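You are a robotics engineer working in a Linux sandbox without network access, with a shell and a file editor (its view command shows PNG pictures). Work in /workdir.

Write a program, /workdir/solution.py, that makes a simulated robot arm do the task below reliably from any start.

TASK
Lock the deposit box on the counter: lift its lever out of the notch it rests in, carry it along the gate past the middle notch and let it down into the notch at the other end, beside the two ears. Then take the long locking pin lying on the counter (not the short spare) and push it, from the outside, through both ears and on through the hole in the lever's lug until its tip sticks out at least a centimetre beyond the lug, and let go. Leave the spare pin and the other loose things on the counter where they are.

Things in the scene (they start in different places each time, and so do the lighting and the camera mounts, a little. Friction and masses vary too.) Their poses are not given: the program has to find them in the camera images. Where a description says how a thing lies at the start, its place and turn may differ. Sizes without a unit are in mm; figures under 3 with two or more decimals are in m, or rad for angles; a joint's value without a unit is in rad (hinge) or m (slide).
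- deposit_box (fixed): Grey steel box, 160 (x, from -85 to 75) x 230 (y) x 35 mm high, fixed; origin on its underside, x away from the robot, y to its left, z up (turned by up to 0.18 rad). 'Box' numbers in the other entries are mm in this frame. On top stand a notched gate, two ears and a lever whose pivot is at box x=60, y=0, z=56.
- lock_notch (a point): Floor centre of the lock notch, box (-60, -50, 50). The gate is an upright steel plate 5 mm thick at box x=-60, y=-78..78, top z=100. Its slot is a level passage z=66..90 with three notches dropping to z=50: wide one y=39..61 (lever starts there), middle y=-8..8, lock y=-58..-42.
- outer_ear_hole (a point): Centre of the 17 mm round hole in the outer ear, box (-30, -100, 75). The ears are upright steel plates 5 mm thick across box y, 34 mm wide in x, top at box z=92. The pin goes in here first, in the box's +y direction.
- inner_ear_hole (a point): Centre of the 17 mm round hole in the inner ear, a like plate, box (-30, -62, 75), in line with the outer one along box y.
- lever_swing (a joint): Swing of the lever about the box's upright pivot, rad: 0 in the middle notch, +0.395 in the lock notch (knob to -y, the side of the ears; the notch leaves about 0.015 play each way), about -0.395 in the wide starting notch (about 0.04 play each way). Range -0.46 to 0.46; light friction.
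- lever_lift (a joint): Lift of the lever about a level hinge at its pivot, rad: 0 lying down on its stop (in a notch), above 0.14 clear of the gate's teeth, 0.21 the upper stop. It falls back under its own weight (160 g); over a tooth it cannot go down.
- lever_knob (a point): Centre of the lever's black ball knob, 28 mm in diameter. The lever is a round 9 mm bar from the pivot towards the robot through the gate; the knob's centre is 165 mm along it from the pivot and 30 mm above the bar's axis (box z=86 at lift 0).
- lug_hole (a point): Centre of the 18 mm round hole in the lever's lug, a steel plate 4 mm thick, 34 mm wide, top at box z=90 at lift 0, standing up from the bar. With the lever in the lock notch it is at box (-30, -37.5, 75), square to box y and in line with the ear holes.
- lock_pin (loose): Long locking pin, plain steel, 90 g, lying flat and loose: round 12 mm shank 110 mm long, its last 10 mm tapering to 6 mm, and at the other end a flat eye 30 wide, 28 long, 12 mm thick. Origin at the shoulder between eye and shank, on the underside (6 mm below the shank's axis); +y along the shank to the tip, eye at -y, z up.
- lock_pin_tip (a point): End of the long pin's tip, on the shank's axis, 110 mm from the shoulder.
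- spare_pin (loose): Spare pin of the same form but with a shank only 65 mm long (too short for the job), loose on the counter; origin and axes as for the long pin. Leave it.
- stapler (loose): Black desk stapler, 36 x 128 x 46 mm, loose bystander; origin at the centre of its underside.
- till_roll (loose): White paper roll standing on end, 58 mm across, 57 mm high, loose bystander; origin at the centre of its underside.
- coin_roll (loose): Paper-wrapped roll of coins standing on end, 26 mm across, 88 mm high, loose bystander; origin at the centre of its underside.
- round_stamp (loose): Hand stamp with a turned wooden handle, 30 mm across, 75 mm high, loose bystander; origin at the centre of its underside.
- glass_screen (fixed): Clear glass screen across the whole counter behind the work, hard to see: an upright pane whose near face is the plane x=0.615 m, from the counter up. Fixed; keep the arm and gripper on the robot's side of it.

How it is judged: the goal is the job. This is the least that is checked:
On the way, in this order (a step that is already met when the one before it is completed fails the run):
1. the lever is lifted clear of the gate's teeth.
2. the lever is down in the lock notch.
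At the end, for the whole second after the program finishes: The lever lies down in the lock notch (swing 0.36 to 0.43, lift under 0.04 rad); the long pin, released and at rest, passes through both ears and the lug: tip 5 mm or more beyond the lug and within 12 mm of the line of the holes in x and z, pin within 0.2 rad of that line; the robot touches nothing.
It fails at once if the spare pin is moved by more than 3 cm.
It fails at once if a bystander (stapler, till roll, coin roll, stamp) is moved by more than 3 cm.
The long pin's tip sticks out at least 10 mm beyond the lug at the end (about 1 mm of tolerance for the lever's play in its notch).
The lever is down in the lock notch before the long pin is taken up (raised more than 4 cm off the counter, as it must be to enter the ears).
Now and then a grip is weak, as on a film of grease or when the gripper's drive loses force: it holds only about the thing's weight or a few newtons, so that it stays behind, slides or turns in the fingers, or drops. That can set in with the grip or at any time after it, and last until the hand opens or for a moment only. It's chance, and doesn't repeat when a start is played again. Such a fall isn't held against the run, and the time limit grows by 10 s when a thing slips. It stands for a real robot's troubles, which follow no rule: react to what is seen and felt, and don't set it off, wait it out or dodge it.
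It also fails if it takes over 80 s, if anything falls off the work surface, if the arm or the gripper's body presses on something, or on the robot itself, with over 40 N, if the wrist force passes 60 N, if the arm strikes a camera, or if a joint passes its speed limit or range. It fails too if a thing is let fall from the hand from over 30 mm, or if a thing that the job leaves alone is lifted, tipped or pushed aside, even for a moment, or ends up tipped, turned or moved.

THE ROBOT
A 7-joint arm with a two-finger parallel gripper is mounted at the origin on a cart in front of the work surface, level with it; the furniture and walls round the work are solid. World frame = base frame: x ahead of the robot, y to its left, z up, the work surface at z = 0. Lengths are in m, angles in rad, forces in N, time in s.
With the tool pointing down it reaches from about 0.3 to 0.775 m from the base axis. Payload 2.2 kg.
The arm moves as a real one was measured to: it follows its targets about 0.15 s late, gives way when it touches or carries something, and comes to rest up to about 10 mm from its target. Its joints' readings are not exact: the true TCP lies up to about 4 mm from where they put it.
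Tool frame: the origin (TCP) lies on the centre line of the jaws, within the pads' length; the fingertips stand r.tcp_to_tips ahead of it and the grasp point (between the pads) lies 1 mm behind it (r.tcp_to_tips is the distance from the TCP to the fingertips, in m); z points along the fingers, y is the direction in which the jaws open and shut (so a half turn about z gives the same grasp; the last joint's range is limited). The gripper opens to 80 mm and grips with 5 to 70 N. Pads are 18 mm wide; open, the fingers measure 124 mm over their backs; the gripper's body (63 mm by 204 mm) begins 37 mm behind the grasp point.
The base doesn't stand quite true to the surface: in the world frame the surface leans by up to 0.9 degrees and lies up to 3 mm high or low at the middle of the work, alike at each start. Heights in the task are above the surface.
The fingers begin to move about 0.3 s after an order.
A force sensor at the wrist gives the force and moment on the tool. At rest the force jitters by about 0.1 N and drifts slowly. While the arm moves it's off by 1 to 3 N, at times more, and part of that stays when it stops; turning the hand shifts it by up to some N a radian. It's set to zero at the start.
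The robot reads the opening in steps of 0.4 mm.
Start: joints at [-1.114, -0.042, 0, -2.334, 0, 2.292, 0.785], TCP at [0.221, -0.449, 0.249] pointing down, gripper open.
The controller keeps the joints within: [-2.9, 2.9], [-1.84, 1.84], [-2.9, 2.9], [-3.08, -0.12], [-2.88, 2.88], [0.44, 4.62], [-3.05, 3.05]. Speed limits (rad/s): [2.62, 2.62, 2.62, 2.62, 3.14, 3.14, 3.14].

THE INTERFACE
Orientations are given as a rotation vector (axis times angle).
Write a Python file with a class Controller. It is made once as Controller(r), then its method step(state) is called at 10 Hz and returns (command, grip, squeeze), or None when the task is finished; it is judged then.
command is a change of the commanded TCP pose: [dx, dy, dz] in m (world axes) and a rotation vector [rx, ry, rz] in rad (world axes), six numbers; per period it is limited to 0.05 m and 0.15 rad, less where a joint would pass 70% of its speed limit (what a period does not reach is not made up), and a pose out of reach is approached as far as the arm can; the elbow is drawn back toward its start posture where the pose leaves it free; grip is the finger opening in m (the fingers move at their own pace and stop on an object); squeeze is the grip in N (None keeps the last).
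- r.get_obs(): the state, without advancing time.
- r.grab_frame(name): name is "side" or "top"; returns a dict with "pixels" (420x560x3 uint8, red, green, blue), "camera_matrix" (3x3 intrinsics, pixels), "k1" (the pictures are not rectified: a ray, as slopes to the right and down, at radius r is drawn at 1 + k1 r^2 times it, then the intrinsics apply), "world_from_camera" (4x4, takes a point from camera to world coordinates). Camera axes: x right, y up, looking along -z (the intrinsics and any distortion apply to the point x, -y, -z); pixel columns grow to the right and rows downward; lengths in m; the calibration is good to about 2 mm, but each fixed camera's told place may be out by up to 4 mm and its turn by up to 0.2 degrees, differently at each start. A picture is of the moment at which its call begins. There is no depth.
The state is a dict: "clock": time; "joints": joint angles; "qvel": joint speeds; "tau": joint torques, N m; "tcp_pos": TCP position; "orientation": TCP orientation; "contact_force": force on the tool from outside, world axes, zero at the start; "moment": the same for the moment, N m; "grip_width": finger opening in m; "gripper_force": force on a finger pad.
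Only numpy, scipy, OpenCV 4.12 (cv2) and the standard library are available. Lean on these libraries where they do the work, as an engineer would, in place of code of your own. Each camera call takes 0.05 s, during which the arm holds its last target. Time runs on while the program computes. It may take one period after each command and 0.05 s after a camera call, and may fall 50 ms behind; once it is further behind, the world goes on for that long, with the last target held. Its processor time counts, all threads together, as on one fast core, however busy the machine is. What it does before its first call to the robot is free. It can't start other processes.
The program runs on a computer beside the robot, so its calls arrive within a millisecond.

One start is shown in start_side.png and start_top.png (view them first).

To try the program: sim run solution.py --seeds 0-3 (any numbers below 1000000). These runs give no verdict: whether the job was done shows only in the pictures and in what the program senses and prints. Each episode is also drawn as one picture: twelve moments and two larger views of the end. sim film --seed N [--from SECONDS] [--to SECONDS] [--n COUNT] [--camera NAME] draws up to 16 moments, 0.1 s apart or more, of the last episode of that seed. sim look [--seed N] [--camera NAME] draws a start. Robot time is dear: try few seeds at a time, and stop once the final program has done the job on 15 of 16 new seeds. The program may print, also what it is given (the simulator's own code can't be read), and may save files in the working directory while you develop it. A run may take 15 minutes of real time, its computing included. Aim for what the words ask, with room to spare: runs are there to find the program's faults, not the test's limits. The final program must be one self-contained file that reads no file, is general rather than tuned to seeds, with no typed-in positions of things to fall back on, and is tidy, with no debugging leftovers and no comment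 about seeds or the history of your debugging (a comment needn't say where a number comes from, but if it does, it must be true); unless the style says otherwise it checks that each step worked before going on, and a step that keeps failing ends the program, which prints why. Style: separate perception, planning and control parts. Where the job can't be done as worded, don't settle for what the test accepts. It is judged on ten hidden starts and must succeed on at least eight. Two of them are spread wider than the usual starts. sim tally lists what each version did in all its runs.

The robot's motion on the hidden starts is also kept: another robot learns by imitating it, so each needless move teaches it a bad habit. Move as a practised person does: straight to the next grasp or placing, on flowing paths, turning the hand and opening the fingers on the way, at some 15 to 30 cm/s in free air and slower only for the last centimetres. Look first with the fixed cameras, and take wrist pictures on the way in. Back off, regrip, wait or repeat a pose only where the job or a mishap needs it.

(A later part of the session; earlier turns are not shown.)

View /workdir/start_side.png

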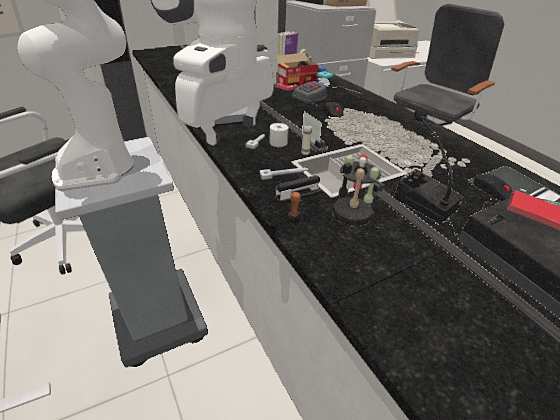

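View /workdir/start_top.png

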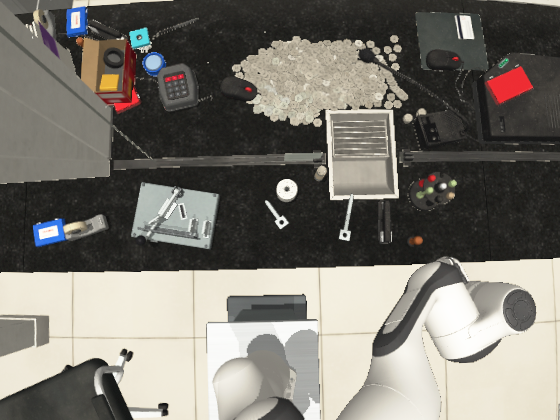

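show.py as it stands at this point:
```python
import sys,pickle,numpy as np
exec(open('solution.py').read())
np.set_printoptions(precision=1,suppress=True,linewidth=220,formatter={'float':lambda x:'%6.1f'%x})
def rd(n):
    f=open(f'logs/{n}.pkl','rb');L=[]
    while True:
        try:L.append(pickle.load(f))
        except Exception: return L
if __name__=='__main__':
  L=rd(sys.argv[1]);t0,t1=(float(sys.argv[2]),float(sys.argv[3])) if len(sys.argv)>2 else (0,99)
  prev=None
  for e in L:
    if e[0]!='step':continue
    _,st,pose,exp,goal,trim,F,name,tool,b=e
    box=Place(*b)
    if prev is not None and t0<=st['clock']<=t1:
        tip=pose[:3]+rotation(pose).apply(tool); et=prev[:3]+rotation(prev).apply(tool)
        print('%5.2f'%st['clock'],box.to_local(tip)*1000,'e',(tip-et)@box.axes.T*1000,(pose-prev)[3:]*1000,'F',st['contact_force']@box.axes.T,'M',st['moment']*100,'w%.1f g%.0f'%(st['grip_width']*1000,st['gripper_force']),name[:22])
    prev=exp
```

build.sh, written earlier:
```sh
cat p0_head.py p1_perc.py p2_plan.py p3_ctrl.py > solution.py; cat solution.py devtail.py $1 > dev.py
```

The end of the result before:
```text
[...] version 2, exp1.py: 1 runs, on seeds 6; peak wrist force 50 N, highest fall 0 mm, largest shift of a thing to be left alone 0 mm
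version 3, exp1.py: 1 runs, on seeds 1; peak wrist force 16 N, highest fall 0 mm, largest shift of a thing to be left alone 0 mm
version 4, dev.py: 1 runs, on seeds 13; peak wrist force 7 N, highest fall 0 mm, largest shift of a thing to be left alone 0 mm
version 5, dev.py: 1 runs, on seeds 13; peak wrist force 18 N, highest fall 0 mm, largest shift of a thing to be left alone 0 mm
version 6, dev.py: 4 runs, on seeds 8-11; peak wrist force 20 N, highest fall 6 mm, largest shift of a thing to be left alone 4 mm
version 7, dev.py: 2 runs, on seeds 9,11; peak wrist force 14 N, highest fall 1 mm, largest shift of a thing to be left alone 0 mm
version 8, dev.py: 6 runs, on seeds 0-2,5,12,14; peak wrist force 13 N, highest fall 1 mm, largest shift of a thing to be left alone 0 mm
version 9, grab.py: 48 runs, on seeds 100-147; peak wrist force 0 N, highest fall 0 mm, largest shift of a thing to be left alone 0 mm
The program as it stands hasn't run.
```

```bash
cd /workdir; sh build.sh; sim run dev.py --seeds 104,100,101,114; sim tally | tail -2
```

```text
seed 104: ran (24.57 s, 0.97 s of it while the program computed)
  peaks (forces smoothed over 0.04 s; joint_speed as a share of its limit): {'wrist_N': 17.51, 'joint_speed': 0.41}
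  printed:
    log 17
    cam [array([-1.2,  1.3]), array([-4.6,  0.3])] [0.0036 0.0005 0.    ]
    lever 0.39739341941130757 0.013490856743288539
    grasp Grasp(station=np.float64(0.049999999999999996), roll=0.2, skew=0.45, flip=0.0) [0.00513798]
    lay Place(origin=array([ 0.45032001, -0.17345022,  0.00307651]), yaw=np.float64(0.2460823786095796), tilt=0.0) 0.04102455293186089
    grasp Grasp(station=-0.013, roll=0.0, skew=0.0, flip=0.0) [0.01442266]
    seen 15 [-0.0234  0.0035] (np.int64(27), np.float64(-0.001301910874163479)) 0.029484000000000003 -0.02
    seen 10 [-0.0236  0.004 ] (np.int64(32), np.float64(-0.0014555813739802767)) 0.029484000000000003 -0.09
    seen 5 [-0.0181  0.0045] (np.int64(33), np.float64(-0.001320116044090013)) 0.029484000000000003 -0.16
    seen 0 [-0.0172  0.005 ] (np.int64(30), np.float64(-0.0014035422795707004)) 0.029484000000000003 -0.17
    end Seat(depth=np.float64(0.1), tilt=0.0, yaw=np.float64(1.355034025185586))
    The box is locked.
seed 100: ran (26.77 s, 1.02 s of it while the program computed)
  peaks (forces smoothed over 0.04 s; joint_speed as a share of its limit): {'wrist_N': 19.07, 'joint_speed': 0.41}
  printed:
    log 14
    cam [array([ 0.1, -4.5]), array([-0.7, -1.4])] [ 0.0009 -0.0016  0.    ]
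    lever 0.39858511843883365 0.017511415706109944
    grasp Grasp(station=np.float64(0.049999999999999996), roll=0.0, skew=0.0, flip=0.0) [0.01247491]
    lay Place(origin=array([ 0.41906714, -0.15566126,  0.00297556]), yaw=np.float64(-1.5566446869288408), tilt=0.0) 0.037826579283177515
    grasp Grasp(station=-0.013, roll=0.0, skew=0.0, flip=0.0) [0.01206854]
    seen 10 [ 0.0154 -0.002 ] (np.int64(29), np.float64(-0.0013369171574647782)) 0.029484000000000003 -0.05
    seen 5 [ 0.046 -0.002] (np.int64(27), np.float64(-0.002016768793157808)) 0.029484000000000003 -0.07
    seen 0 [ 0.058  -0.0015] (np.int64(22), np.float64(-0.0020331312788711333)) 0.029484000000000003 -0.07
    end Seat(depth=np.float64(0.1), tilt=0.0, yaw=np.float64(1.363834424528244))
    The box is locked.
seed 101: ran (25.51 s, 1.01 s of it while the program computed)
  peaks (forces smoothed over 0.04 s; joint_speed as a share of its limit): {'wrist_N': 14.15, 'joint_speed': 0.72}
  printed:
    log 16
    cam [array([1. , 1.6]), array([-1.1,  1.2])] [ 0.0019 -0.0001  0.    ]
    lever 0.395866197584652 0.0034169308972850036
    grasp Grasp(station=-0.013, roll=-0.07, skew=0.0, flip=0.0) [0.01671631]
    seen 15 [-0.0001 -0.0005] (np.int64(33), np.float64(-0.0016460881119991727)) 0.029484000000000003 -0.11
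    seen 10 [-0.0194 -0.002 ] (np.int64(32), np.float64(-0.0015404020377677305)) 0.029106000000000003 -0.21
    seen 5 [-0.048 -0.002] (np.int64(33), np.float64(-0.0015727209030515137)) 0.029106000000000003 -0.3
    seen 0 [-0.0567 -0.0015] (np.int64(30), np.float64(-0.0014873905414463328)) 0.029106000000000003 -0.36
    stopped is blocked 0.003391068168017708
    stopped is blocked 0.0016196049931195139
    stopped is blocked 0.0034309643305786147
    stopped is blocked 0.0035414517269236195
    end Seat(depth=np.float64(0.10400000000000001), tilt=0.0, yaw=np.float64(1.6829309660335057))
    The box is locked.
seed 114: ran (20.72 s, 0.97 s of it while the program computed)
  peaks (forces smoothed over 0.04 s; joint_speed as a share of its limit): {'wrist_N': 9.68, 'joint_speed': 0.37}
  printed:
    log 15
    cam [array([-4.8, -2.2]), array([-6.2, -1. ])] [ 0.0021 -0.0003  0.    ]
    lever 0.39557080846003123 0.00758229988069817
    grasp Grasp(station=-0.017, roll=0.0, skew=0.0, flip=0.0) [0.00593215]
    seen 15 [0.018 0.   ] (np.int64(25), np.float64(-0.001629054276639682)) 0.029484000000000003 -0.06
    seen 10 [0.0147 0.0015] (np.int64(33), np.float64(-0.0015378338486431756)) 0.029484000000000003 -0.13
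    seen 5 [0.0109 0.002 ] (np.int64(33), np.float64(-0.0016852478865446968)) 0.029484000000000003 -0.17
    seen 0 [0.0092 0.002 ] (np.int64(33), np.float64(-0.001685319237385914)) 0.029484000000000003 -0.23
    end Seat(depth=np.float64(0.1), tilt=0.0, yaw=np.float64(1.6237139299001024))
    The box is locked.
seed 100 drawn, picture: /workdir/pics/film_84_100.png
seed 101 drawn, picture: /workdir/pics/film_84_101.png
seed 104 drawn, picture: /workdir/pics/film_84_104.png
seed 114 drawn, picture: /workdir/pics/film_84_114.png
4 run
version 10, dev.py: 4 runs, on seeds 100-101,104,114; peak wrist force 19 N, highest fall 1 mm, largest shift of a thing to be left alone 0 mm
The program as it stands hasn't run.
```

```bash
cd /workdir; cat show.py; python3 show.py 16 7 26 | cut -c1-200
```

View /workdir/pics/film_84_101.png

```text
import sys,pickle,numpy as np
exec(open('solution.py').read())
np.set_printoptions(precision=1,suppress=True,linewidth=220,formatter={'float':lambda x:'%6.1f'%x})
def rd(n):
    f=open(f'logs/{n}.pkl','rb');L=[]
    while True:
        try:L.append(pickle.load(f))
        except Exception: return L
if __name__=='__main__':
  L=rd(sys.argv[1]);t0,t1=(float(sys.argv[2]),float(sys.argv[3])) if len(sys.argv)>2 else (0,99)
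  prev=None
  for e in L:
    if e[0]!='step':continue
    _,st,pose,exp,goal,trim,F,name,tool,b=e
    box=Place(*b)
    if prev is not None and t0<=st['clock']<=t1:
        tip=pose[:3]+rotation(pose).apply(tool); et=prev[:3]+rotation(prev).apply(tool)
        print('%5.2f'%st['clock'],box.to_local(tip)*1000,'e',(tip-et)@box.axes.T*1000,(pose-prev)[3:]*1000,'F',st['contact_force']@box.axes.T,'M',st['moment']*100,'w%.1f g%.0f'%(st['grip_width']*1000,st['gripper_force']),name[:22])
    prev=exp
 7.06 [ -90.5  -43.0  114.7] e [   1.7    1.7   -0.6] [ -13.1    1.5   -1.4] F [   2.5   -0.4   -2.9] M [  22.4  -45.8  -11.1] w27.2 g20 throw_lever/move/follo
 7.16 [ -88.5  -48.3  115.5] e [   2.0    1.8    0.2] [ -14.6   -0.9   -2.0] F [   1.4   -0.7   -2.5] M [  33.6  -55.4   -7.8] w27.2 g20 throw_lever/move/follo
 7.26 [ -87.0  -52.5  116.1] e [   2.1    1.7    0.8] [ -13.3   -2.7   -2.2] F [   5.2    0.5   -3.3] M [  52.3 -102.1   -8.5] w27.2 g20 throw_lever/lower/move
 7.36 [ -86.0  -55.7  115.6] e [   2.0    1.4    0.6] [  -8.3   -2.3   -1.6] F [   4.1    0.4   -3.8] M [  54.9 -119.4  -11.1] w27.2 g20 throw_lever/lower/move
 7.46 [ -85.9  -57.9  113.6] e [   1.8    1.2    0.0] [  -9.8   -1.4   -0.8] F [   2.5    0.5   -3.0] M [  50.1  -67.3    1.7] w27.2 g20 throw_lever/lower/move
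 7.56 [ -87.9  -58.7  107.7] e [   0.2    1.8   -2.6] [  -5.4    0.4    0.9] F [   5.7    0.7   -2.3] M [  49.2 -139.8  -17.7] w27.2 g20 throw_lever/lower/move
 7.66 [ -90.1  -60.0   99.3] e [  -1.0    1.5   -6.2] [  -1.1    0.0    2.4] F [   6.5    0.7   -3.3] M [  55.7 -168.7  -22.8] w27.2 g20 throw_lever/lower/move
 7.76 [ -91.2  -61.5   92.9] e [  -0.9    0.8   -7.3] [   1.2    1.2    4.0] F [   5.7    0.2   -3.1] M [  45.7 -142.3  -17.8] w27.2 g20 throw_lever/lower/move
 7.86 [ -91.6  -62.4   89.3] e [  -0.6    0.4   -5.6] [   2.6    1.9    4.9] F [   5.2    0.8   -2.5] M [  45.1 -131.5  -13.8] w27.2 g20 throw_lever/lower/move
 7.96 [ -91.9  -62.7   87.6] e [  -0.3    0.4   -2.6] [   2.7    2.3    5.3] F [   4.3    1.1   -1.8] M [  50.6 -125.9   -9.9] w27.2 g20 throw_lever/open/hold/
 8.06 [ -91.8  -62.9   87.4] e [  -0.0    0.3    0.4] [   2.1    2.1    5.2] F [   4.6    1.1   -1.8] M [  53.8 -119.7   -6.6] w27.2 g20 throw_lever/open/hold/
 8.16 [ -91.8  -63.0   87.4] e [   0.1    0.2    2.2] [   1.8    2.0    5.1] F [   5.0    1.2   -1.8] M [  60.6 -124.4   -3.5] w27.2 g20 throw_lever/open/hold/
 8.26 [ -91.8  -63.2   87.4] e [   0.2    0.1    2.7] [   2.7    1.9    4.4] F [   5.0    1.4   -1.7] M [  64.3 -125.4   -3.9] w27.2 g20 throw_lever/open/hold/
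 8.36 [ -95.1  -64.8   85.5] e [  -3.2   -1.5    0.9] [   2.4    8.2    4.9] F [   1.4   -1.5    0.1] M [   2.0    5.4   -6.3] w33.3 g0 bring_pin/travel/follo
 8.46 [ -99.5  -67.2   83.2] e [  -7.6   -3.9   -2.2] [   0.8   16.3    5.8] F [  -1.7   -1.8   -1.4] M [  -2.8   16.7   -6.9] w42.7 g0 bring_pin/travel/follo
 8.56 [ -98.0  -67.7   85.1] e [  -6.1   -4.4   -3.1] [  -0.4   11.6    3.7] F [  -1.6   -1.9   -1.4] M [   1.1   11.0   -7.0] w45.7 g0 bring_pin/travel/follo
 8.66 [ -93.8  -67.8   94.4] e [  -1.9   -4.2   -0.6] [  -0.4    1.0   -1.7] F [  -0.5   -1.5   -1.7] M [   4.1    3.3   -7.3] w46.1 g0 bring_pin/travel/follo
 8.76 [ -91.7  -68.9  109.3] e [   0.4   -4.3    3.3] [  -1.6    0.6   -4.9] F [  -0.1   -1.4    0.6] M [   6.2    1.6   -6.8] w46.1 g0 bring_pin/travel/follo
 8.86 [ -91.4  -72.0  125.9] e [   1.1   -5.0    7.2] [  -6.4    2.3   -7.5] F [  -0.3   -1.6   -0.1] M [   5.9    3.4   -7.7] w46.1 g0 bring_pin/travel/follo
 8.96 [ -93.1  -76.7  136.5] e [   0.4   -5.6    6.8] [  -9.2    0.9   -9.2] F [  -0.7   -1.9    1.4] M [   2.9    0.2   -6.4] w46.1 g0 bring_pin/travel/follo
 9.06 [ -97.7  -81.6  136.3] e [  -2.9   -4.3    0.0] [  -7.7    4.6   -6.4] F [  -1.0   -1.6    0.7] M [   6.2    7.7   -7.3] w46.1 g0 bring_pin/travel/follo
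 9.16 [-101.7  -88.2  133.7] e [  -4.8   -1.8   -5.1] [  -1.4   11.7   -0.7] F [  -1.0   -0.4   -1.6] M [  13.5   12.3   -6.4] w46.1 g0 bring_pin/travel/follo
 9.26 [-100.9 -101.3  134.7] e [  -1.0   -1.8   -4.7] [   3.3    6.7    1.3] F [  -0.7   -1.2   -0.4] M [  15.7    2.2   -6.0] w46.1 g0 bring_pin/travel/follo
 9.36 [-101.2 -121.7  137.8] e [   2.8   -4.2   -1.8] [   3.7   -0.2    3.4] F [  -0.1    0.7   -2.1] M [  10.7   -1.1   -6.9] w46.1 g0 bring_pin/travel/follo
 9.46 [-105.8 -146.8  140.0] e [   3.3   -6.8    0.3] [   4.1   -2.6    5.2] F [  -1.0   -2.1    1.1] M [   5.7    3.2   -7.0] w46.1 g0 bring_pin/travel/follo
 9.56 [-112.9 -173.7  141.0] e [   2.2   -7.7    1.0] [   4.6   -3.1    5.9] F [  -1.3   -1.1    0.7] M [   1.9    6.3   -7.9] w46.1 g0 bring_pin/travel/follo
 9.66 [-119.9 -199.6  141.4] e [   1.5   -5.8    1.3] [   5.0   -3.7    5.7] F [  -1.3   -1.6    0.2] M [   2.6    7.9   -6.7] w46.1 g0 bring_pin/travel/follo
 9.76 [-126.7 -224.5  141.9] e [   1.2   -2.5    1.9] [   5.8   -5.0    5.4] F [   1.4   -1.7    0.8] M [   6.1    1.0   -6.3] w46.1 g0 bring_pin/travel/follo
 9.86 [-136.7 -249.6  140.1] e [  -2.5    0.3    1.3] [   5.7   -1.1    9.5] F [  -2.4   -1.2    2.9] M [   7.2   14.9   -6.9] w46.1 g0 bring_pin/travel/follo
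 9.96 [-144.8 -274.9  136.2] e [  -4.5    1.2   -0.1] [   4.3   -4.3    7.4] F [  -0.6   -1.0    0.2] M [   2.3   15.4   -7.4] w46.1 g0 bring_pin/travel/follo
10.06 [-147.8 -297.1  132.9] e [  -2.4    1.7    0.8] [   4.9   -8.1   -1.0] F [  -1.8   -2.2    0.2] M [  -0.7   10.8   -7.3] w46.1 g0 bring_pin/travel/follo
10.16 [-149.5 -313.2  127.7] e [  -0.0    3.0    1.6] [   0.3   -6.9   -5.5] F [  -0.7   -2.9   -0.1] M [   1.6    8.1   -7.0] w46.1 g0 bring_pin/travel/follo
10.26 [-151.6 -324.0  119.4] e [   0.7    4.5    1.7] [  -6.0   -5.6   -5.1] F [   0.2   -1.8   -0.1] M [   7.4    8.7   -7.0] w46.1 g0 bring_pin/travel/follo
10.36 [-154.0 -332.3  107.2] e [   0.3    4.4    1.5] [  -8.2   -6.6   -6.4] F [  -0.9   -2.1    1.5] M [   9.0    9.8   -7.4] w46.1 g0 bring_pin/travel/follo
10.46 [-156.6 -339.6   89.3] e [  -0.9    2.7   -0.6] [  -6.9   -7.5   -9.2] F [  -1.1   -2.5    1.4] M [   8.5    8.8   -7.2] w46.1 g0 bring_pin/travel/follo
10.56 [-158.8 -345.0   68.2] e [  -2.1    1.2   -3.7] [  -5.0   -1.5   -9.5] F [  -1.2   -1.6   -1.0] M [   8.9   11.5   -7.2] w46.1 g0 bring_pin/travel/follo
10.66 [-159.4 -348.0   51.2] e [  -2.1    0.6   -4.0] [  -4.2    6.4   -7.4] F [  -1.3   -2.2   -2.3] M [  12.1   12.4   -7.7] w46.1 g0 bring_pin/travel/follo
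10.76 [-158.7 -349.8   41.1] e [  -1.0   -0.1   -0.7] [  -4.8    9.7   -5.5] F [  -0.2   -2.1   -1.0] M [  13.2    6.7   -6.5] w46.1 g0 bring_pin/travel/follo
10.86 [-158.3 -350.8   34.7] e [  -0.5   -0.5    3.0] [  -5.8    9.3   -3.2] F [  -0.8   -2.1   -0.2] M [  11.5    6.0   -7.4] w46.1 g0 bring_pin/travel/follo
10.96 [-158.6 -350.9   28.9] e [  -0.7   -0.4    4.7] [  -6.0    7.9   -0.2] F [  -1.1   -1.3    0.7] M [  11.3    7.9   -6.9] w46.1 g0 bring_pin/travel/follo
11.06 [-159.0 -350.6   22.9] e [  -1.0    0.0    4.4] [  -5.3    6.1    2.2] F [  -0.6   -1.7   -0.1] M [  10.6    8.6   -7.7] w46.1 g0 bring_pin/close/hold/f
11.16 [-159.0 -350.2   17.0] e [  -1.0    0.5    2.4] [  -3.1    4.5    3.6] F [  -1.4   -2.0    0.1] M [  11.7    9.5   -8.1] w46.1 g0 bring_pin/close/hold/f
11.26 [-158.0 -349.7   12.8] e [   0.0    1.0    0.4] [   1.4    3.2    4.1] F [  -1.5   -1.7   -0.1] M [  12.0    9.7   -6.7] w46.1 g0 bring_pin/close/hold/f
11.36 [-156.3 -349.5   11.6] e [   1.8    1.3   -0.1] [   4.0    0.9    3.0] F [  -1.3   -1.6    0.1] M [  11.7    6.7   -6.1] w46.1 g0 bring_pin/close/hold/f
11.46 [-155.7 -349.6   11.3] e [   2.4    1.2   -0.4] [   4.0   -1.1    1.7] F [  -0.9   -1.3    0.8] M [  12.7    5.9   -6.3] w39.7 g0 bring_pin/close/hold/f
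11.56 [-156.2 -350.3   10.8] e [   1.9    0.5   -0.9] [   1.8   -1.7    1.2] F [  -1.1   -1.4    1.0] M [  22.9    4.8   -7.1] w30.2 g3 bring_pin/close/hold/f
11.66 [-156.6 -351.2   10.8] e [   1.4   -0.4   -0.9] [  -0.4   -2.3    0.5] F [  -0.9   -1.6    0.7] M [  17.2    6.0   -6.7] w29.5 g60 bring_pin/close/hold/f
11.76 [ -42.8 -308.3    6.0] e [   1.2   -1.0   -0.6] [  -1.6   -2.3    0.5] F [  -0.9   -1.5    0.6] M [  16.2    6.8   -6.8] w29.5 g60 bring_pin/carry
11.86 [ -42.8 -308.3    6.0] e [   1.2   -1.0   -1.2] [  -1.7   -2.3    0.5] F [  -1.2   -1.6    0.5] M [  14.0    9.3   -6.8] w29.5 g60 bring_pin/carry
11.96 [ -42.4 -308.5    6.8] e [   1.7   -1.3   -3.0] [  -2.2   -3.2   -0.6] F [  -1.5   -1.5   -1.7] M [  13.1   14.6   -6.4] w29.5 g60 bring_pin/carry
12.06 [ -41.8 -308.8   12.3] e [   2.9   -2.1   -3.8] [  -5.5   -6.7   -2.2] F [  -0.6   -1.3   -1.6] M [  13.8   12.8   -6.8] w29.5 g60 bring_pin/carry
12.16 [ -42.7 -308.6   24.3] e [   4.3   -3.3   -2.3] [  -9.3   -9.5   -1.3] F [  -0.5   -1.8   -0.3] M [  13.3   10.1   -8.0] w29.5 g60 bring_pin/carry
12.26 [ -47.0 -306.7   41.2] e [   4.8   -4.5    1.9] [  -7.2  -12.1   -3.5] F [  -0.6   -2.5   -0.2] M [   9.3    6.7   -6.4] w29.5 g60 bring_pin/carry
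12.36 [ -56.2 -302.1   55.4] e [   2.6   -4.5    4.1] [  -7.6  -14.1   -7.6] F [   1.0   -1.6   -0.2] M [   9.1   18.6   -7.4] w29.5 g60 bring_pin/carry
12.46 [ -64.9 -294.9   61.8] e [   0.9   -3.5    1.5] [ -12.0  -11.5   -4.3] F [  -2.0   -1.2   -0.1] M [  14.3   34.5  -10.0] w29.5 g60 bring_pin/carry
12.56 [ -66.8 -286.4   65.7] e [   4.2   -3.2   -0.4] [ -13.2   -9.4   -3.6] F [  -1.1   -1.7   -1.5] M [  14.3   24.4   -9.2] w29.5 g60 bring_pin/carry
12.71 [ -65.2 -271.9   71.2] e [   8.6    0.5    1.1] [  12.2   -7.4  -13.2] F [  -1.6   -2.0   -0.3] M [  18.7   23.2   -9.2] w29.1 g60 bring_pin/carry
12.81 [ -65.4 -261.2   73.5] e [   9.6   -1.7    0.6] [  -3.4   -6.2  -10.6] F [  -0.4   -1.7   -1.4] M [  11.9   23.1   -9.7] w29.1 g60 bring_pin/carry
12.91 [ -68.0 -245.9   73.3] e [   7.1   -0.1   -1.4] [ -10.9   -3.0   -1.3] F [  -0.6   -2.3   -1.2] M [  20.4   28.5   -6.1] w29.1 g60 bring_pin/carry
13.01 [ -71.5 -231.5   73.0] e [   3.3    1.3   -2.6] [ -22.3   -2.5    8.1] F [  -0.7   -0.9   -0.3] M [  28.7   42.9   -5.7] w29.1 g60 bring_pin/carry
13.11 [ -72.0 -221.5   74.7] e [   2.3   -0.7   -1.2] [ -29.4   -2.3    5.3] F [  -1.9   -2.3   -1.4] M [  20.9   40.8   -6.9] w29.1 g60 bring_pin/carry
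13.26 [ -70.4 -210.8   77.5] e [   3.3   -0.9    1.6] [  -0.4    1.6   -7.4] F [  -0.7   -1.8   -0.6] M [  16.3   42.2   -6.9] w29.1 g60 bring_pin/carry
13.36 [ -70.8 -204.5   77.4] e [   2.0   -4.3    1.6] [ -21.1    6.1    1.2] F [  -0.7   -2.9    0.7] M [   9.4   52.1   -9.1] w29.1 g60 bring_pin/carry
13.46 [ -70.9 -194.6   76.4] e [   0.2   -2.7    0.7] [ -20.1   10.3   10.5] F [   0.3   -3.2    0.1] M [  13.6   55.3   -5.8] w29.1 g60 bring_pin/carry
13.56 [ -68.8 -184.8   75.4] e [  -0.9    0.1   -0.2] [ -15.0   10.8   18.9] F [  -0.4   -3.8   -0.6] M [  14.3   59.8   -2.5] w29.1 g60 bring_pin/carry
13.66 [ -62.9 -178.2   75.2] e [  -0.7    1.4   -0.4] [ -11.3    8.7   20.3] F [   0.7   -3.5   -1.2] M [   8.1   56.6   -1.0] w29.1 g60 bring_pin/carry
13.81 [ -51.6 -171.9   73.3] e [   2.4    3.4   -2.1] [   4.5   -4.6   16.0] F [   0.6   -3.2   -0.8] M [  -0.6   56.6   -3.8] w29.1 g60 bring_pin/carry
13.91 [ -47.3 -167.6   71.5] e [  -2.1    2.9   -3.8] [  -6.0  -11.9   18.2] F [  -0.1   -2.8   -0.8] M [  -9.1   63.4   -5.7] w29.1 g60 bring_pin/carry
14.01 [ -43.5 -161.4   71.8] e [  -5.7    2.8   -3.3] [ -13.7  -17.1   18.7] F [  -0.1   -2.8   -2.7] M [  -3.0   65.4   -3.7] w29.1 g60 bring_pin/carry
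14.11 [ -39.5 -155.4   73.9] e [  -6.2    0.7   -1.2] [ -13.3  -14.3    9.1] F [   0.2   -4.0    0.3] M [  -8.4   64.0   -6.2] w29.1 g60 bring_pin/carry
14.21 [ -29.5 -150.4   78.1] e [  -4.8   -0.6    0.7] [  -6.4  -11.6   -2.0] F [   0.8   -1.5   -1.0] M [  -2.4   64.0   -2.6] w29.1 g60 bring_pin/insert/push/
14.36 [ -26.3 -143.5   78.9] e [  -2.2   -0.4    1.6] [  -2.3   -9.1   -5.8] F [   0.7   -2.5   -1.1] M [  -2.8   66.5   -2.9] w29.1 g60 bring_pin/insert/push/
14.46 [ -25.8 -140.7   78.2] e [  -1.2   -2.7    1.2] [  -1.5   -7.0   -4.2] F [   0.3   -2.6   -0.9] M [  -7.8   67.7   -3.8] w29.1 g60 bring_pin/insert/push/
14.56 [ -25.9 -136.8   76.9] e [  -0.0   -2.9    0.4] [  -1.5   -6.2   -1.8] F [  -0.3   -2.3   -0.4] M [  -8.4   69.5   -5.1] w29.1 g60 bring_pin/insert/push/
14.66 [ -25.6 -131.3   75.7] e [   1.7   -1.2   -0.3] [  -1.0   -6.6   -0.3] F [  -0.7   -2.2   -0.7] M [  -4.8   68.4   -2.8] w29.1 g60 bring_pin/insert/push/
14.76 [ -24.9 -125.8   74.9] e [   3.5    0.6   -0.7] [  -0.4   -6.6    0.2] F [  -0.1   -2.7   -1.2] M [  -1.6   65.5   -2.8] w29.1 g60 bring_pin/insert/push/
14.86 [ -25.0 -121.9   74.4] e [   4.2    0.8   -0.9] [  -1.5   -5.8    0.5] F [   0.7   -1.7   -1.3] M [  -2.1   66.3   -2.8] w29.1 g60 bring_pin/insert/push/
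14.96 [ -26.2 -119.1   74.1] e [   3.5   -0.2   -1.0] [  -2.5   -4.1    0.7] F [   0.9   -1.5   -1.5] M [  -4.9   67.6   -4.0] w29.1 g60 bring_pin/insert/push/
15.06 [ -27.7 -116.3   74.1] e [   2.2   -1.2   -1.0] [  -3.0   -2.6    0.7] F [   0.3   -2.6   -0.6] M [  -5.2   68.9   -4.2] w29.1 g60 bring_pin/insert/push/
15.16 [ -28.9 -112.9   74.2] e [   1.1   -1.4   -0.8] [  -2.8   -1.7    0.6] F [   0.2   -2.1   -1.0] M [  -5.5   69.3   -4.2] w29.1 g60 bring_pin/insert/push/
15.26 [ -29.6 -108.8   74.5] e [   0.4   -1.1   -0.5] [  -1.7   -1.2    0.5] F [   0.6   -2.3   -0.4] M [  -4.0   69.0   -3.7] w29.1 g60 bring_pin/insert/push/
15.36 [ -30.0 -104.5   74.7] e [   0.0   -0.6   -0.3] [  -0.3   -0.8    0.5] F [   0.6   -2.1   -1.2] M [  -4.2   68.5   -3.7] w29.1 g60 bring_pin/insert/push/
15.46 [ -30.2 -100.5   74.8] e [  -0.2   -0.3   -0.2] [   1.1   -0.2    0.6] F [   0.9   -2.6   -0.8] M [ -10.6   68.1   -5.0] w29.1 g60 bring_pin/insert/push/
15.56 [ -29.9 -100.0   75.1] e [   0.1   -3.5    0.1] [  -2.8    2.6    0.2] F [  -0.1   -5.8   -0.6] M [ -84.2   74.4  -28.0] w29.1 g60 bring_pin/insert/push/
15.66 [ -29.9  -99.6   75.3] e [   0.1   -7.1    0.3] [  -6.2    5.3    0.1] F [  -0.6   -8.6   -0.4] M [-143.7   82.1  -42.4] w29.1 g60 bring_pin/insert/push/
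15.76 [ -29.6  -99.1   75.6] e [   0.4  -11.1    0.6] [ -11.7    7.8   -0.8] F [  -1.9  -13.3    0.4] M [-245.3   89.2  -75.0] w29.1 g60 bring_pin/insert/follo
15.86 [ -29.3  -98.8   76.1] e [   0.3    0.8    0.5] [  -5.8    3.6   -1.0] F [  -1.9  -14.2   -0.2] M [-259.7  101.7  -77.8] w29.1 g60 bring_pin/insert/follo
15.96 [ -29.8 -100.1   75.9] e [  -0.2    1.3    0.3] [  -5.8    5.6   -0.4] F [   0.3   -2.7    0.1] M [   0.5   61.2   -4.8] w29.1 g60 bring_pin/insert/follo
16.06 [ -32.8 -103.0   74.0] e [  -3.3    1.6   -1.6] [  -0.6    6.5    7.5] F [  -0.2   -2.0   -1.4] M [   0.3   69.3   -4.0] w29.1 g60 bring_pin/insert/follo
16.16 [ -33.4 -106.9   66.5] e [  -5.9    2.4   -3.5] [   3.9    5.3   12.7] F [  -0.3   -2.5   -0.9] M [  -2.8   72.5   -3.0] w29.1 g60 bring_pin/insert/push/
16.26 [ -32.8 -109.4   66.5] e [  -5.1    2.8   -3.9] [  -1.0    7.4   11.4] F [   0.6   -3.5   -0.5] M [ -10.7   58.5   -8.7] w29.1 g60 bring_pin/insert/push/
16.36 [ -35.0 -107.1   65.5] e [  -6.7    5.3   -6.2] [   0.2    7.0   23.6] F [  -0.2   -1.4   -0.8] M [  -7.5   70.7   -4.6] w29.1 g60 bring_pin/insert/push/
16.46 [ -36.2 -102.6   66.5] e [  -7.0    7.6   -6.9] [   2.8    3.1   27.0] F [  -0.4   -0.8   -0.9] M [   1.7   76.4    2.8] w29.1 g60 bring_pin/insert/push/
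16.56 [ -32.2 -103.4   72.3] e [  -2.4    3.4   -2.4] [  -6.5    2.3   10.8] F [   0.7   -0.6   -1.1] M [  -4.8   66.5   -0.9] w29.1 g60 bring_pin/insert/push/
16.66 [ -28.6 -107.6   78.0] e [   1.4   -4.3    3.0] [ -14.7    1.9   -3.7] F [   0.1   -3.0   -1.0] M [ -18.5   64.5   -6.8] w29.1 g60 bring_pin/insert/push/
16.76 [ -27.1 -107.7   80.4] e [   2.9   -8.0    5.4] [ -15.1   -0.4   -9.7] F [  -0.0   -3.3   -0.5] M [ -20.9   68.6   -7.1] w29.1 g60 bring_pin/insert/push/
16.86 [ -26.9 -103.6   81.1] e [   3.1   -7.4    6.1] [  -7.6   -2.1  -11.0] F [   0.5   -2.4   -0.8] M [ -14.6   63.7   -5.0] w29.1 g60 bring_pin/insert/push/
16.96 [ -27.2 -101.2   80.7] e [   2.8   -8.8    5.7] [  -2.8   -1.3  -11.4] F [  -0.1   -9.4    0.0] M [-149.7   63.3  -54.0] w29.1 g60 bring_pin/insert/push/
17.06 [ -27.1 -100.9   79.9] e [   2.9  -12.9    4.9] [  -2.5    1.7  -13.6] F [  -0.4  -14.0    1.3] M [-241.6   57.5  -89.6] w29.1 g60 bring_pin/insert/follo
17.16 [ -26.6 -100.8   78.7] e [   0.5    0.5   -1.2] [  -3.0    4.1   -1.9] F [  -0.4  -15.4    1.6] M [-270.1   57.3 -102.2] w29.1 g60 bring_pin/insert/follo
17.26 [ -26.8 -101.6   78.9] e [   0.3    1.2   -1.1] [  -2.8    4.5   -2.1] F [   1.1   -2.0   -0.7] M [ -15.9   63.6   -6.2] w29.1 g60 bring_pin/insert/follo
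17.36 [ -28.9 -103.1   79.0] e [  -1.8    2.7   -0.9] [   5.0    1.6    2.8] F [   0.8   -2.3   -1.4] M [  -7.8   72.0   -0.8] w29.1 g60 bring_pin/insert/follo
17.46 [ -37.5 -106.7   82.5] e [  -3.2    2.8   -1.1] [   9.2   -1.0    6.1] F [   0.6   -1.7   -1.4] M [ -15.1   71.4   -2.6] w29.1 g60 bring_pin/insert/push/
17.56 [ -36.9 -109.7   82.7] e [  -2.9    2.4   -0.3] [  11.7   -4.9    3.2] F [   1.0   -2.4   -1.6] M [ -15.1   68.3   -4.2] w29.1 g60 bring_pin/insert/push/
17.66 [ -34.2 -111.3   83.3] e [  -1.1    1.3    2.1] [  14.3   -8.5   -7.0] F [   1.0   -2.3   -0.8] M [ -15.2   63.7   -4.7] w29.1 g60 bring_pin/insert/push/
17.76 [ -30.7 -111.3   80.6] e [   1.1   -0.4    2.1] [   9.5  -13.1  -13.5] F [  -0.3   -3.5   -0.4] M [ -18.4   68.5   -7.8] w29.1 g60 bring_pin/insert/push/
17.86 [ -29.2 -107.9   76.0] e [   1.4   -0.1   -0.1] [  10.1  -15.8   -7.8] F [   0.7   -2.2   -1.6] M [  -9.9   73.4   -3.5] w29.1 g60 bring_pin/insert/push/
17.96 [ -27.8 -104.2   74.0] e [   2.3    0.1   -1.2] [   9.9  -12.3   -2.0] F [   0.4   -2.3   -2.1] M [  -5.8   69.7   -3.1] w29.1 g60 bring_pin/insert/push/
18.06 [ -26.8 -101.4   73.7] e [   3.2   -0.9   -1.3] [   6.5   -5.9    1.1] F [   0.6   -2.5   -1.3] M [  -4.9   66.0   -3.5] w29.1 g60 bring_pin/insert/push/
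18.16 [ -26.9 -100.3   73.9] e [   3.1   -3.7   -1.1] [   1.2    0.8    1.5] F [   0.1   -4.2   -0.7] M [ -50.3   62.6  -23.4] w29.1 g60 bring_pin/insert/push/
18.26 [ -27.2  -99.7   74.5] e [   2.8   -7.2   -0.5] [  -4.2    5.8   -0.4] F [  -0.1   -7.2   -0.4] M [-116.3   63.1  -46.9] w29.1 g60 bring_pin/insert/push/
18.36 [ -27.4  -99.1   75.3] e [   2.6  -11.0    0.3] [  -9.0    9.8   -3.2] F [  -0.2  -12.2    0.1] M [-210.4   69.8  -79.0] w29.1 g60 bring_pin/insert/follo
18.46 [ -27.8  -98.7   76.0] e [  -0.4    0.9    0.7] [  -3.9    4.2   -2.2] F [  -0.4  -12.7    0.4] M [-233.3   64.1  -94.0] w29.1 g60 bring_pin/insert/follo
18.56 [ -27.9  -99.8   76.1] e [  -0.4    1.5    0.8] [  -5.6    5.5   -2.2] F [   1.0   -4.0   -1.1] M [ -21.4   60.9  -11.9] w29.1 g60 bring_pin/insert/follo
18.66 [ -30.1 -102.4   74.5] e [  -2.6    2.3   -0.8] [  -4.3    5.0    6.1] F [  -0.1   -2.7   -0.7] M [   2.3   71.4   -1.3] w29.1 g60 bring_pin/insert/follo
18.76 [ -21.4 -107.0   76.4] e [  -4.1    2.4   -2.7] [  -2.8    3.9   12.2] F [   0.3   -3.1   -1.0] M [  -4.2   71.4   -4.7] w29.1 g60 bring_pin/insert/push/
18.86 [ -21.1 -109.4   75.9] e [  -2.6    2.8   -2.8] [  -8.8    0.5   11.0] F [   0.1   -3.8   -0.8] M [ -11.7   61.6  -10.9] w29.1 g60 bring_pin/insert/push/
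18.96 [ -24.8 -106.6   73.9] e [  -3.3    5.9   -3.8] [  -2.2   -1.8   13.2] F [   1.3   -3.2   -0.9] M [  -6.8   65.1   -4.9] w29.1 g60 bring_pin/insert/push/
19.06 [ -30.4 -101.3   71.0] e [  -4.7    9.2   -5.4] [   3.7   -6.2   16.5] F [   0.9   -1.5   -1.1] M [   4.7   69.3    4.4] w29.1 g60 bring_pin/insert/push/
19.16 [ -31.9 -101.4   70.9] e [  -3.0    5.7   -4.4] [ -11.4  -10.9   14.8] F [   0.4   -2.5   -0.7] M [  -0.7   67.3   -0.7] w29.1 g60 bring_pin/insert/push/
19.26 [ -29.6 -105.3   72.7] e [   0.3   -1.8   -2.3] [ -25.2  -10.9    8.3] F [  -0.0   -2.9   -1.1] M [  -8.6   70.6   -5.2] w29.1 g60 bring_pin/insert/push/
19.36 [ -26.0 -107.9   76.0] e [   4.0   -8.0    1.0] [ -28.2   -4.7   -3.6] F [   0.9   -3.4   -1.0] M [ -13.4   62.3   -8.4] w29.1 g60 bring_pin/insert/push/
19.46 [ -24.4 -105.9   78.7] e [   5.6   -9.6    3.7] [ -23.1   -1.6  -10.0] F [   0.3   -3.0    0.2] M [  -9.0   63.6   -6.7] w29.1 g60 bring_pin/insert/push/
19.56 [ -25.5 -100.3   78.9] e [   4.5   -7.9    3.9] [ -12.1   -1.5   -9.4] F [   0.8   -3.1   -0.1] M [ -11.8   66.9   -6.3] w29.1 g60 bring_pin/insert/push/
19.66 [ -26.5  -99.0   79.0] e [   3.5  -10.9    4.0] [  -8.8    3.1  -12.6] F [   0.6  -10.9    0.2] M [-193.1   41.2  -83.5] w29.1 g60 bring_pin/insert/follo
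19.76 [ -26.7  -98.6   79.3] e [  -0.2    0.8    0.3] [   2.1    6.6   -3.4] F [   0.4  -12.8    0.9] M [-225.9   36.2  -95.5] w29.1 g60 bring_pin/insert/follo
19.86 [ -27.2  -99.8   79.5] e [  -0.7    1.4    0.5] [   4.8    8.6   -3.8] F [   0.8   -2.6   -0.7] M [  -5.3   60.4   -4.0] w29.1 g60 bring_pin/insert/follo
19.96 [ -30.1 -103.0   78.7] e [  -3.6    1.6   -0.4] [  11.1    6.8    3.1] F [  -0.1   -2.4   -1.1] M [   0.3   71.1    0.1] w29.1 g60 bring_pin/insert/follo
20.06 [ -32.7 -109.3   64.4] e [  -5.6    0.7   -1.6] [  12.0    4.1    8.3] F [   0.6   -2.6   -1.4] M [  -8.8   73.8   -4.9] w29.1 g60 bring_pin/insert/push/
20.16 [ -32.1 -111.9   64.1] e [  -4.7    1.1   -2.5] [   9.9    9.0    7.7] F [   1.0   -2.8    0.5] M [ -15.9   51.0   -9.1] w29.1 g60 bring_pin/insert/push/
20.26 [ -36.6 -108.6   61.0] e [  -8.7    4.8   -7.5] [   8.2    7.5   30.6] F [  -0.0   -2.1   -1.4] M [  -5.8   64.9   -2.7] w29.1 g60 bring_pin/insert/push/
20.36 [ -41.9 -104.6   59.3] e [ -13.0    6.8  -12.2] [   5.9    1.9   48.1] F [  -0.0   -1.8   -1.6] M [  -6.8   84.6    1.3] w29.1 g60 bring_pin/insert/push/
20.46 [ -37.9 -104.3   65.0] e [  -8.2    3.8   -8.9] [  -0.2    2.0   29.8] F [   0.4   -1.8   -3.3] M [ -18.1   71.6   -1.8] w29.1 g60 bring_pin/insert/push/
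20.56 [ -30.3 -105.7   74.3] e [  -0.3   -1.3   -0.5] [  -8.0    0.7    4.4] F [   0.8   -1.7   -1.9] M [ -23.4   63.0   -5.6] w29.1 g60 bring_pin/insert/push/
20.66 [ -25.4 -105.7   80.7] e [   4.6   -5.1    5.7] [  -8.6   -1.1  -11.4] F [   0.8   -2.5   -0.8] M [ -24.9   60.5   -6.2] w29.1 g60 bring_pin/insert/push/
20.76 [ -24.1 -103.2   82.6] e [   5.9   -6.5    7.6] [  -4.1   -1.8  -17.0] F [   0.9   -2.0   -1.6] M [ -21.9   66.0   -3.3] w29.1 g60 bring_pin/insert/push/
20.86 [ -24.7 -100.6   82.4] e [   5.3   -8.0    7.4] [  -0.6   -2.8  -17.4] F [   0.2   -3.8   -0.7] M [ -32.8   62.6  -12.5] w29.1 g60 bring_pin/insert/push/
20.96 [ -26.6  -94.0   81.3] e [   3.4   -6.0    6.3] [   5.3   -6.2  -16.0] F [   0.8   -4.9    1.5] M [ -14.4   52.2  -12.8] w29.1 g60 bring_pin/insert/push/
21.06 [ -26.8  -84.4   80.5] e [   3.2   -1.5    5.5] [   8.5  -10.9  -17.2] F [  -0.3   -3.6    1.9] M [  16.6   42.9   -5.9] w29.1 g60 bring_pin/insert/push/
21.16 [ -26.4  -76.0   79.4] e [   3.6    1.2    4.4] [   8.7  -13.5  -17.0] F [  -0.1   -2.2    2.9] M [  26.8   36.4   -5.3] w29.1 g60 bring_pin/insert/push/
21.26 [ -25.7  -71.1   78.4] e [   4.3    0.5    3.3] [   5.6  -11.9  -16.2] F [   0.3   -3.2    4.4] M [  28.6   28.9   -9.2] w29.1 g60 bring_pin/insert/push/
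21.36 [ -25.2  -67.4   77.8] e [   4.8   -1.4    2.7] [   1.8   -8.3  -14.6] F [   0.2   -3.7    5.6] M [  28.4   22.9  -10.9] w29.1 g60 bring_pin/insert/push/
21.46 [ -25.2  -62.7   77.8] e [   4.8   -2.4    2.5] [  -0.4   -5.0  -12.4] F [   1.5   -3.5    4.1] M [  25.9   21.3  -12.2] w29.1 g60 bring_pin/insert/push/
21.56 [ -25.9  -57.1   77.9] e [   4.1   -2.4    2.2] [  -1.5   -3.1   -9.0] F [  -0.0   -4.0    3.8] M [   1.4   27.1  -21.3] w29.1 g60 bring_pin/insert/push/
21.66 [ -26.8  -51.9   77.8] e [   3.2   -3.0    1.7] [  -3.3   -1.8   -6.0] F [   1.0   -3.7    4.2] M [  30.5   27.2  -13.8] w29.1 g60 bring_pin/insert/push/
21.76 [ -27.6  -45.1   77.8] e [   2.4   -1.8    1.4] [  -2.8   -2.2   -4.4] F [   1.0   -2.4    5.1] M [  34.9   26.7  -10.2] w29.1 g60 bring_pin/insert/push/
21.86 [ -28.0  -38.3   78.0] e [   1.9   -0.7    1.3] [  -1.8   -2.7   -3.9] F [   0.4   -2.1    5.4] M [  32.5   26.7   -9.4] w29.1 g60 bring_pin/insert/push/
21.96 [ -28.4  -32.5   78.4] e [   1.6   -0.5    1.2] [  -1.2   -2.5   -3.4] F [   1.3   -2.5    4.9] M [  27.6   28.1   -9.5] w29.1 g60 bring_pin/insert/push/
22.06 [ -29.0  -27.4   78.4] e [   1.0   -1.0    0.9] [  -0.6   -2.0   -1.5] F [   0.1   -3.2    3.9] M [  22.5   34.6  -11.0] w29.1 g60 bring_pin/insert/push/
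22.16 [ -29.4  -22.1   78.5] e [   0.6   -1.4    0.4] [  -0.7   -2.2   -0.3] F [   0.5   -2.3    3.9] M [  24.0   37.0   -8.9] w29.1 g60 bring_pin/insert/push/
22.26 [ -29.5  -16.1   78.6] e [   0.5   -1.1    0.2] [  -0.3   -2.8   -0.0] F [   0.0   -2.1    3.1] M [  21.4   36.3   -7.4] w29.1 g60 bring_pin/insert/push/
22.36 [ -29.5  -10.2   78.7] e [   0.5   -0.5    0.0] [   0.3   -3.1   -0.1] F [   0.5   -3.1    2.9] M [  19.3   37.1   -6.6] w29.1 g60 bring_pin/insert/push/
22.46 [ -29.6   -5.3   78.9] e [   0.4   -0.5   -0.1] [   0.9   -2.6    0.2] F [   0.5   -3.0    3.4] M [  17.3   38.8   -5.4] w29.1 g60 bring_pin/release/open
22.56 [ -29.8   -2.0   78.9] e [   0.2   -0.8   -0.2] [   1.4   -1.2    0.8] F [   0.7   -2.2    3.1] M [  16.0   36.9   -7.3] w29.1 g60 bring_pin/release/open
22.66 [ -30.2   -0.6   78.8] e [  -0.3   -1.4   -0.4] [   4.3    1.5    1.1] F [   0.9   -2.7    3.3] M [  15.0   35.3   -7.5] w29.1 g60 bring_pin/release/open
22.76 [ -30.5    0.1   78.8] e [  -0.5   -1.5   -0.4] [   6.5    3.1    0.9] F [   0.5   -3.3    2.8] M [   9.1   37.9   -8.5] w29.1 g60 bring_pin/release/open
22.86 [ -32.3 -118.5   83.0] e [  -0.7    0.6   -0.7] [  10.9    3.4    3.2] F [   0.7   -2.5    0.4] M [ -17.2   61.3   -3.0] w35.5 g0 bring_pin/release/foll
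22.96 [ -33.3 -116.1   82.2] e [  -1.6    3.0   -2.0] [  14.6    3.1    5.6] F [   0.5   -2.5   -0.1] M [ -15.0   61.3   -3.3] w43.8 g0 bring_pin/release/foll
23.06 [ -33.7 -115.4   82.6] e [  -1.9    4.0   -4.0] [  13.2    2.4    5.8] F [   0.0   -2.4   -0.9] M [ -20.3   64.2   -5.1] w45.7 g0 bring_pin/release/foll
23.16 [ -32.6 -114.4   87.9] e [  -0.4    6.2   -4.2] [  11.6   -0.7    2.5] F [  -0.2   -2.7   -1.6] M [ -11.2   64.7   -0.4] w46.1 g0 bring_pin/release/foll
23.26 [ -31.0 -117.9  100.4] e [   2.4    6.3   -0.9] [   6.0   -4.8   -0.4] F [   0.7   -1.5    0.2] M [  -2.4   54.4    1.9] w46.1 g0 bring_pin/release/foll
23.36 [ -33.5 -130.4  113.8] e [   2.6    1.6    1.3] [  -2.4   -1.2    2.7] F [   2.8   -2.7    1.5] M [  -4.7   47.0   -1.2] w46.1 g0 bring_pin/release/foll
23.46 [ -41.8 -149.2  121.9] e [  -1.0   -3.9   -1.9] [  -3.5    9.1   12.8] F [   1.1   -2.4    0.8] M [ -12.1   52.7   -3.0] w46.1 g0 bring_pin/release/foll
23.56 [ -52.4 -169.2  125.8] e [  -4.9   -5.5   -7.9] [  -1.1   14.7   23.6] F [  -0.6   -2.4    0.9] M [ -13.3   58.4   -3.4] w46.1 g0 bring_pin/release/foll
23.66 [ -62.5 -189.9  128.9] e [  -7.4   -4.9  -12.5] [   0.5   18.3   31.3] F [   0.9   -2.9   -0.5] M [ -19.4   56.1   -4.7] w46.1 g0 bring_pin/release/foll
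23.76 [ -71.2 -206.2  131.0] e [  -8.7   -0.4  -15.6] [  -0.2   18.3   39.1] F [  -0.8   -3.8    0.5] M [ -28.8   62.1   -8.2] w46.1 g0 bring_pin/release/foll
23.86 [ -75.6 -213.5  133.4] e [  -6.8    9.7  -16.3] [   1.5    9.9   39.7] F [  -0.4   -2.6   -0.1] M [ -14.0   60.2   -2.9] w46.1 g0 bring_pin/release/foll
23.96 [ -77.4 -220.2  137.3] e [  -3.8   16.5  -14.2] [   0.8    3.3   33.4] F [   0.2   -1.3    0.2] M [ -10.2   54.2   -1.1] w46.1 g0 bring_pin/release/foll
24.06 [ -79.9 -230.4  141.2] e [  -2.6   16.6  -11.5] [  -3.2    1.6   25.9] F [  -0.8   -1.4   -0.3] M [ -12.4   57.8   -1.9] w46.1 g0 bring_pin/release/hold
24.16 [ -81.8 -242.1  145.2] e [  -2.0   11.9   -8.1] [  -6.9    2.2   17.9] F [   0.3   -1.6    0.6] M [ -19.4   61.5   -4.2] w46.1 g0
```

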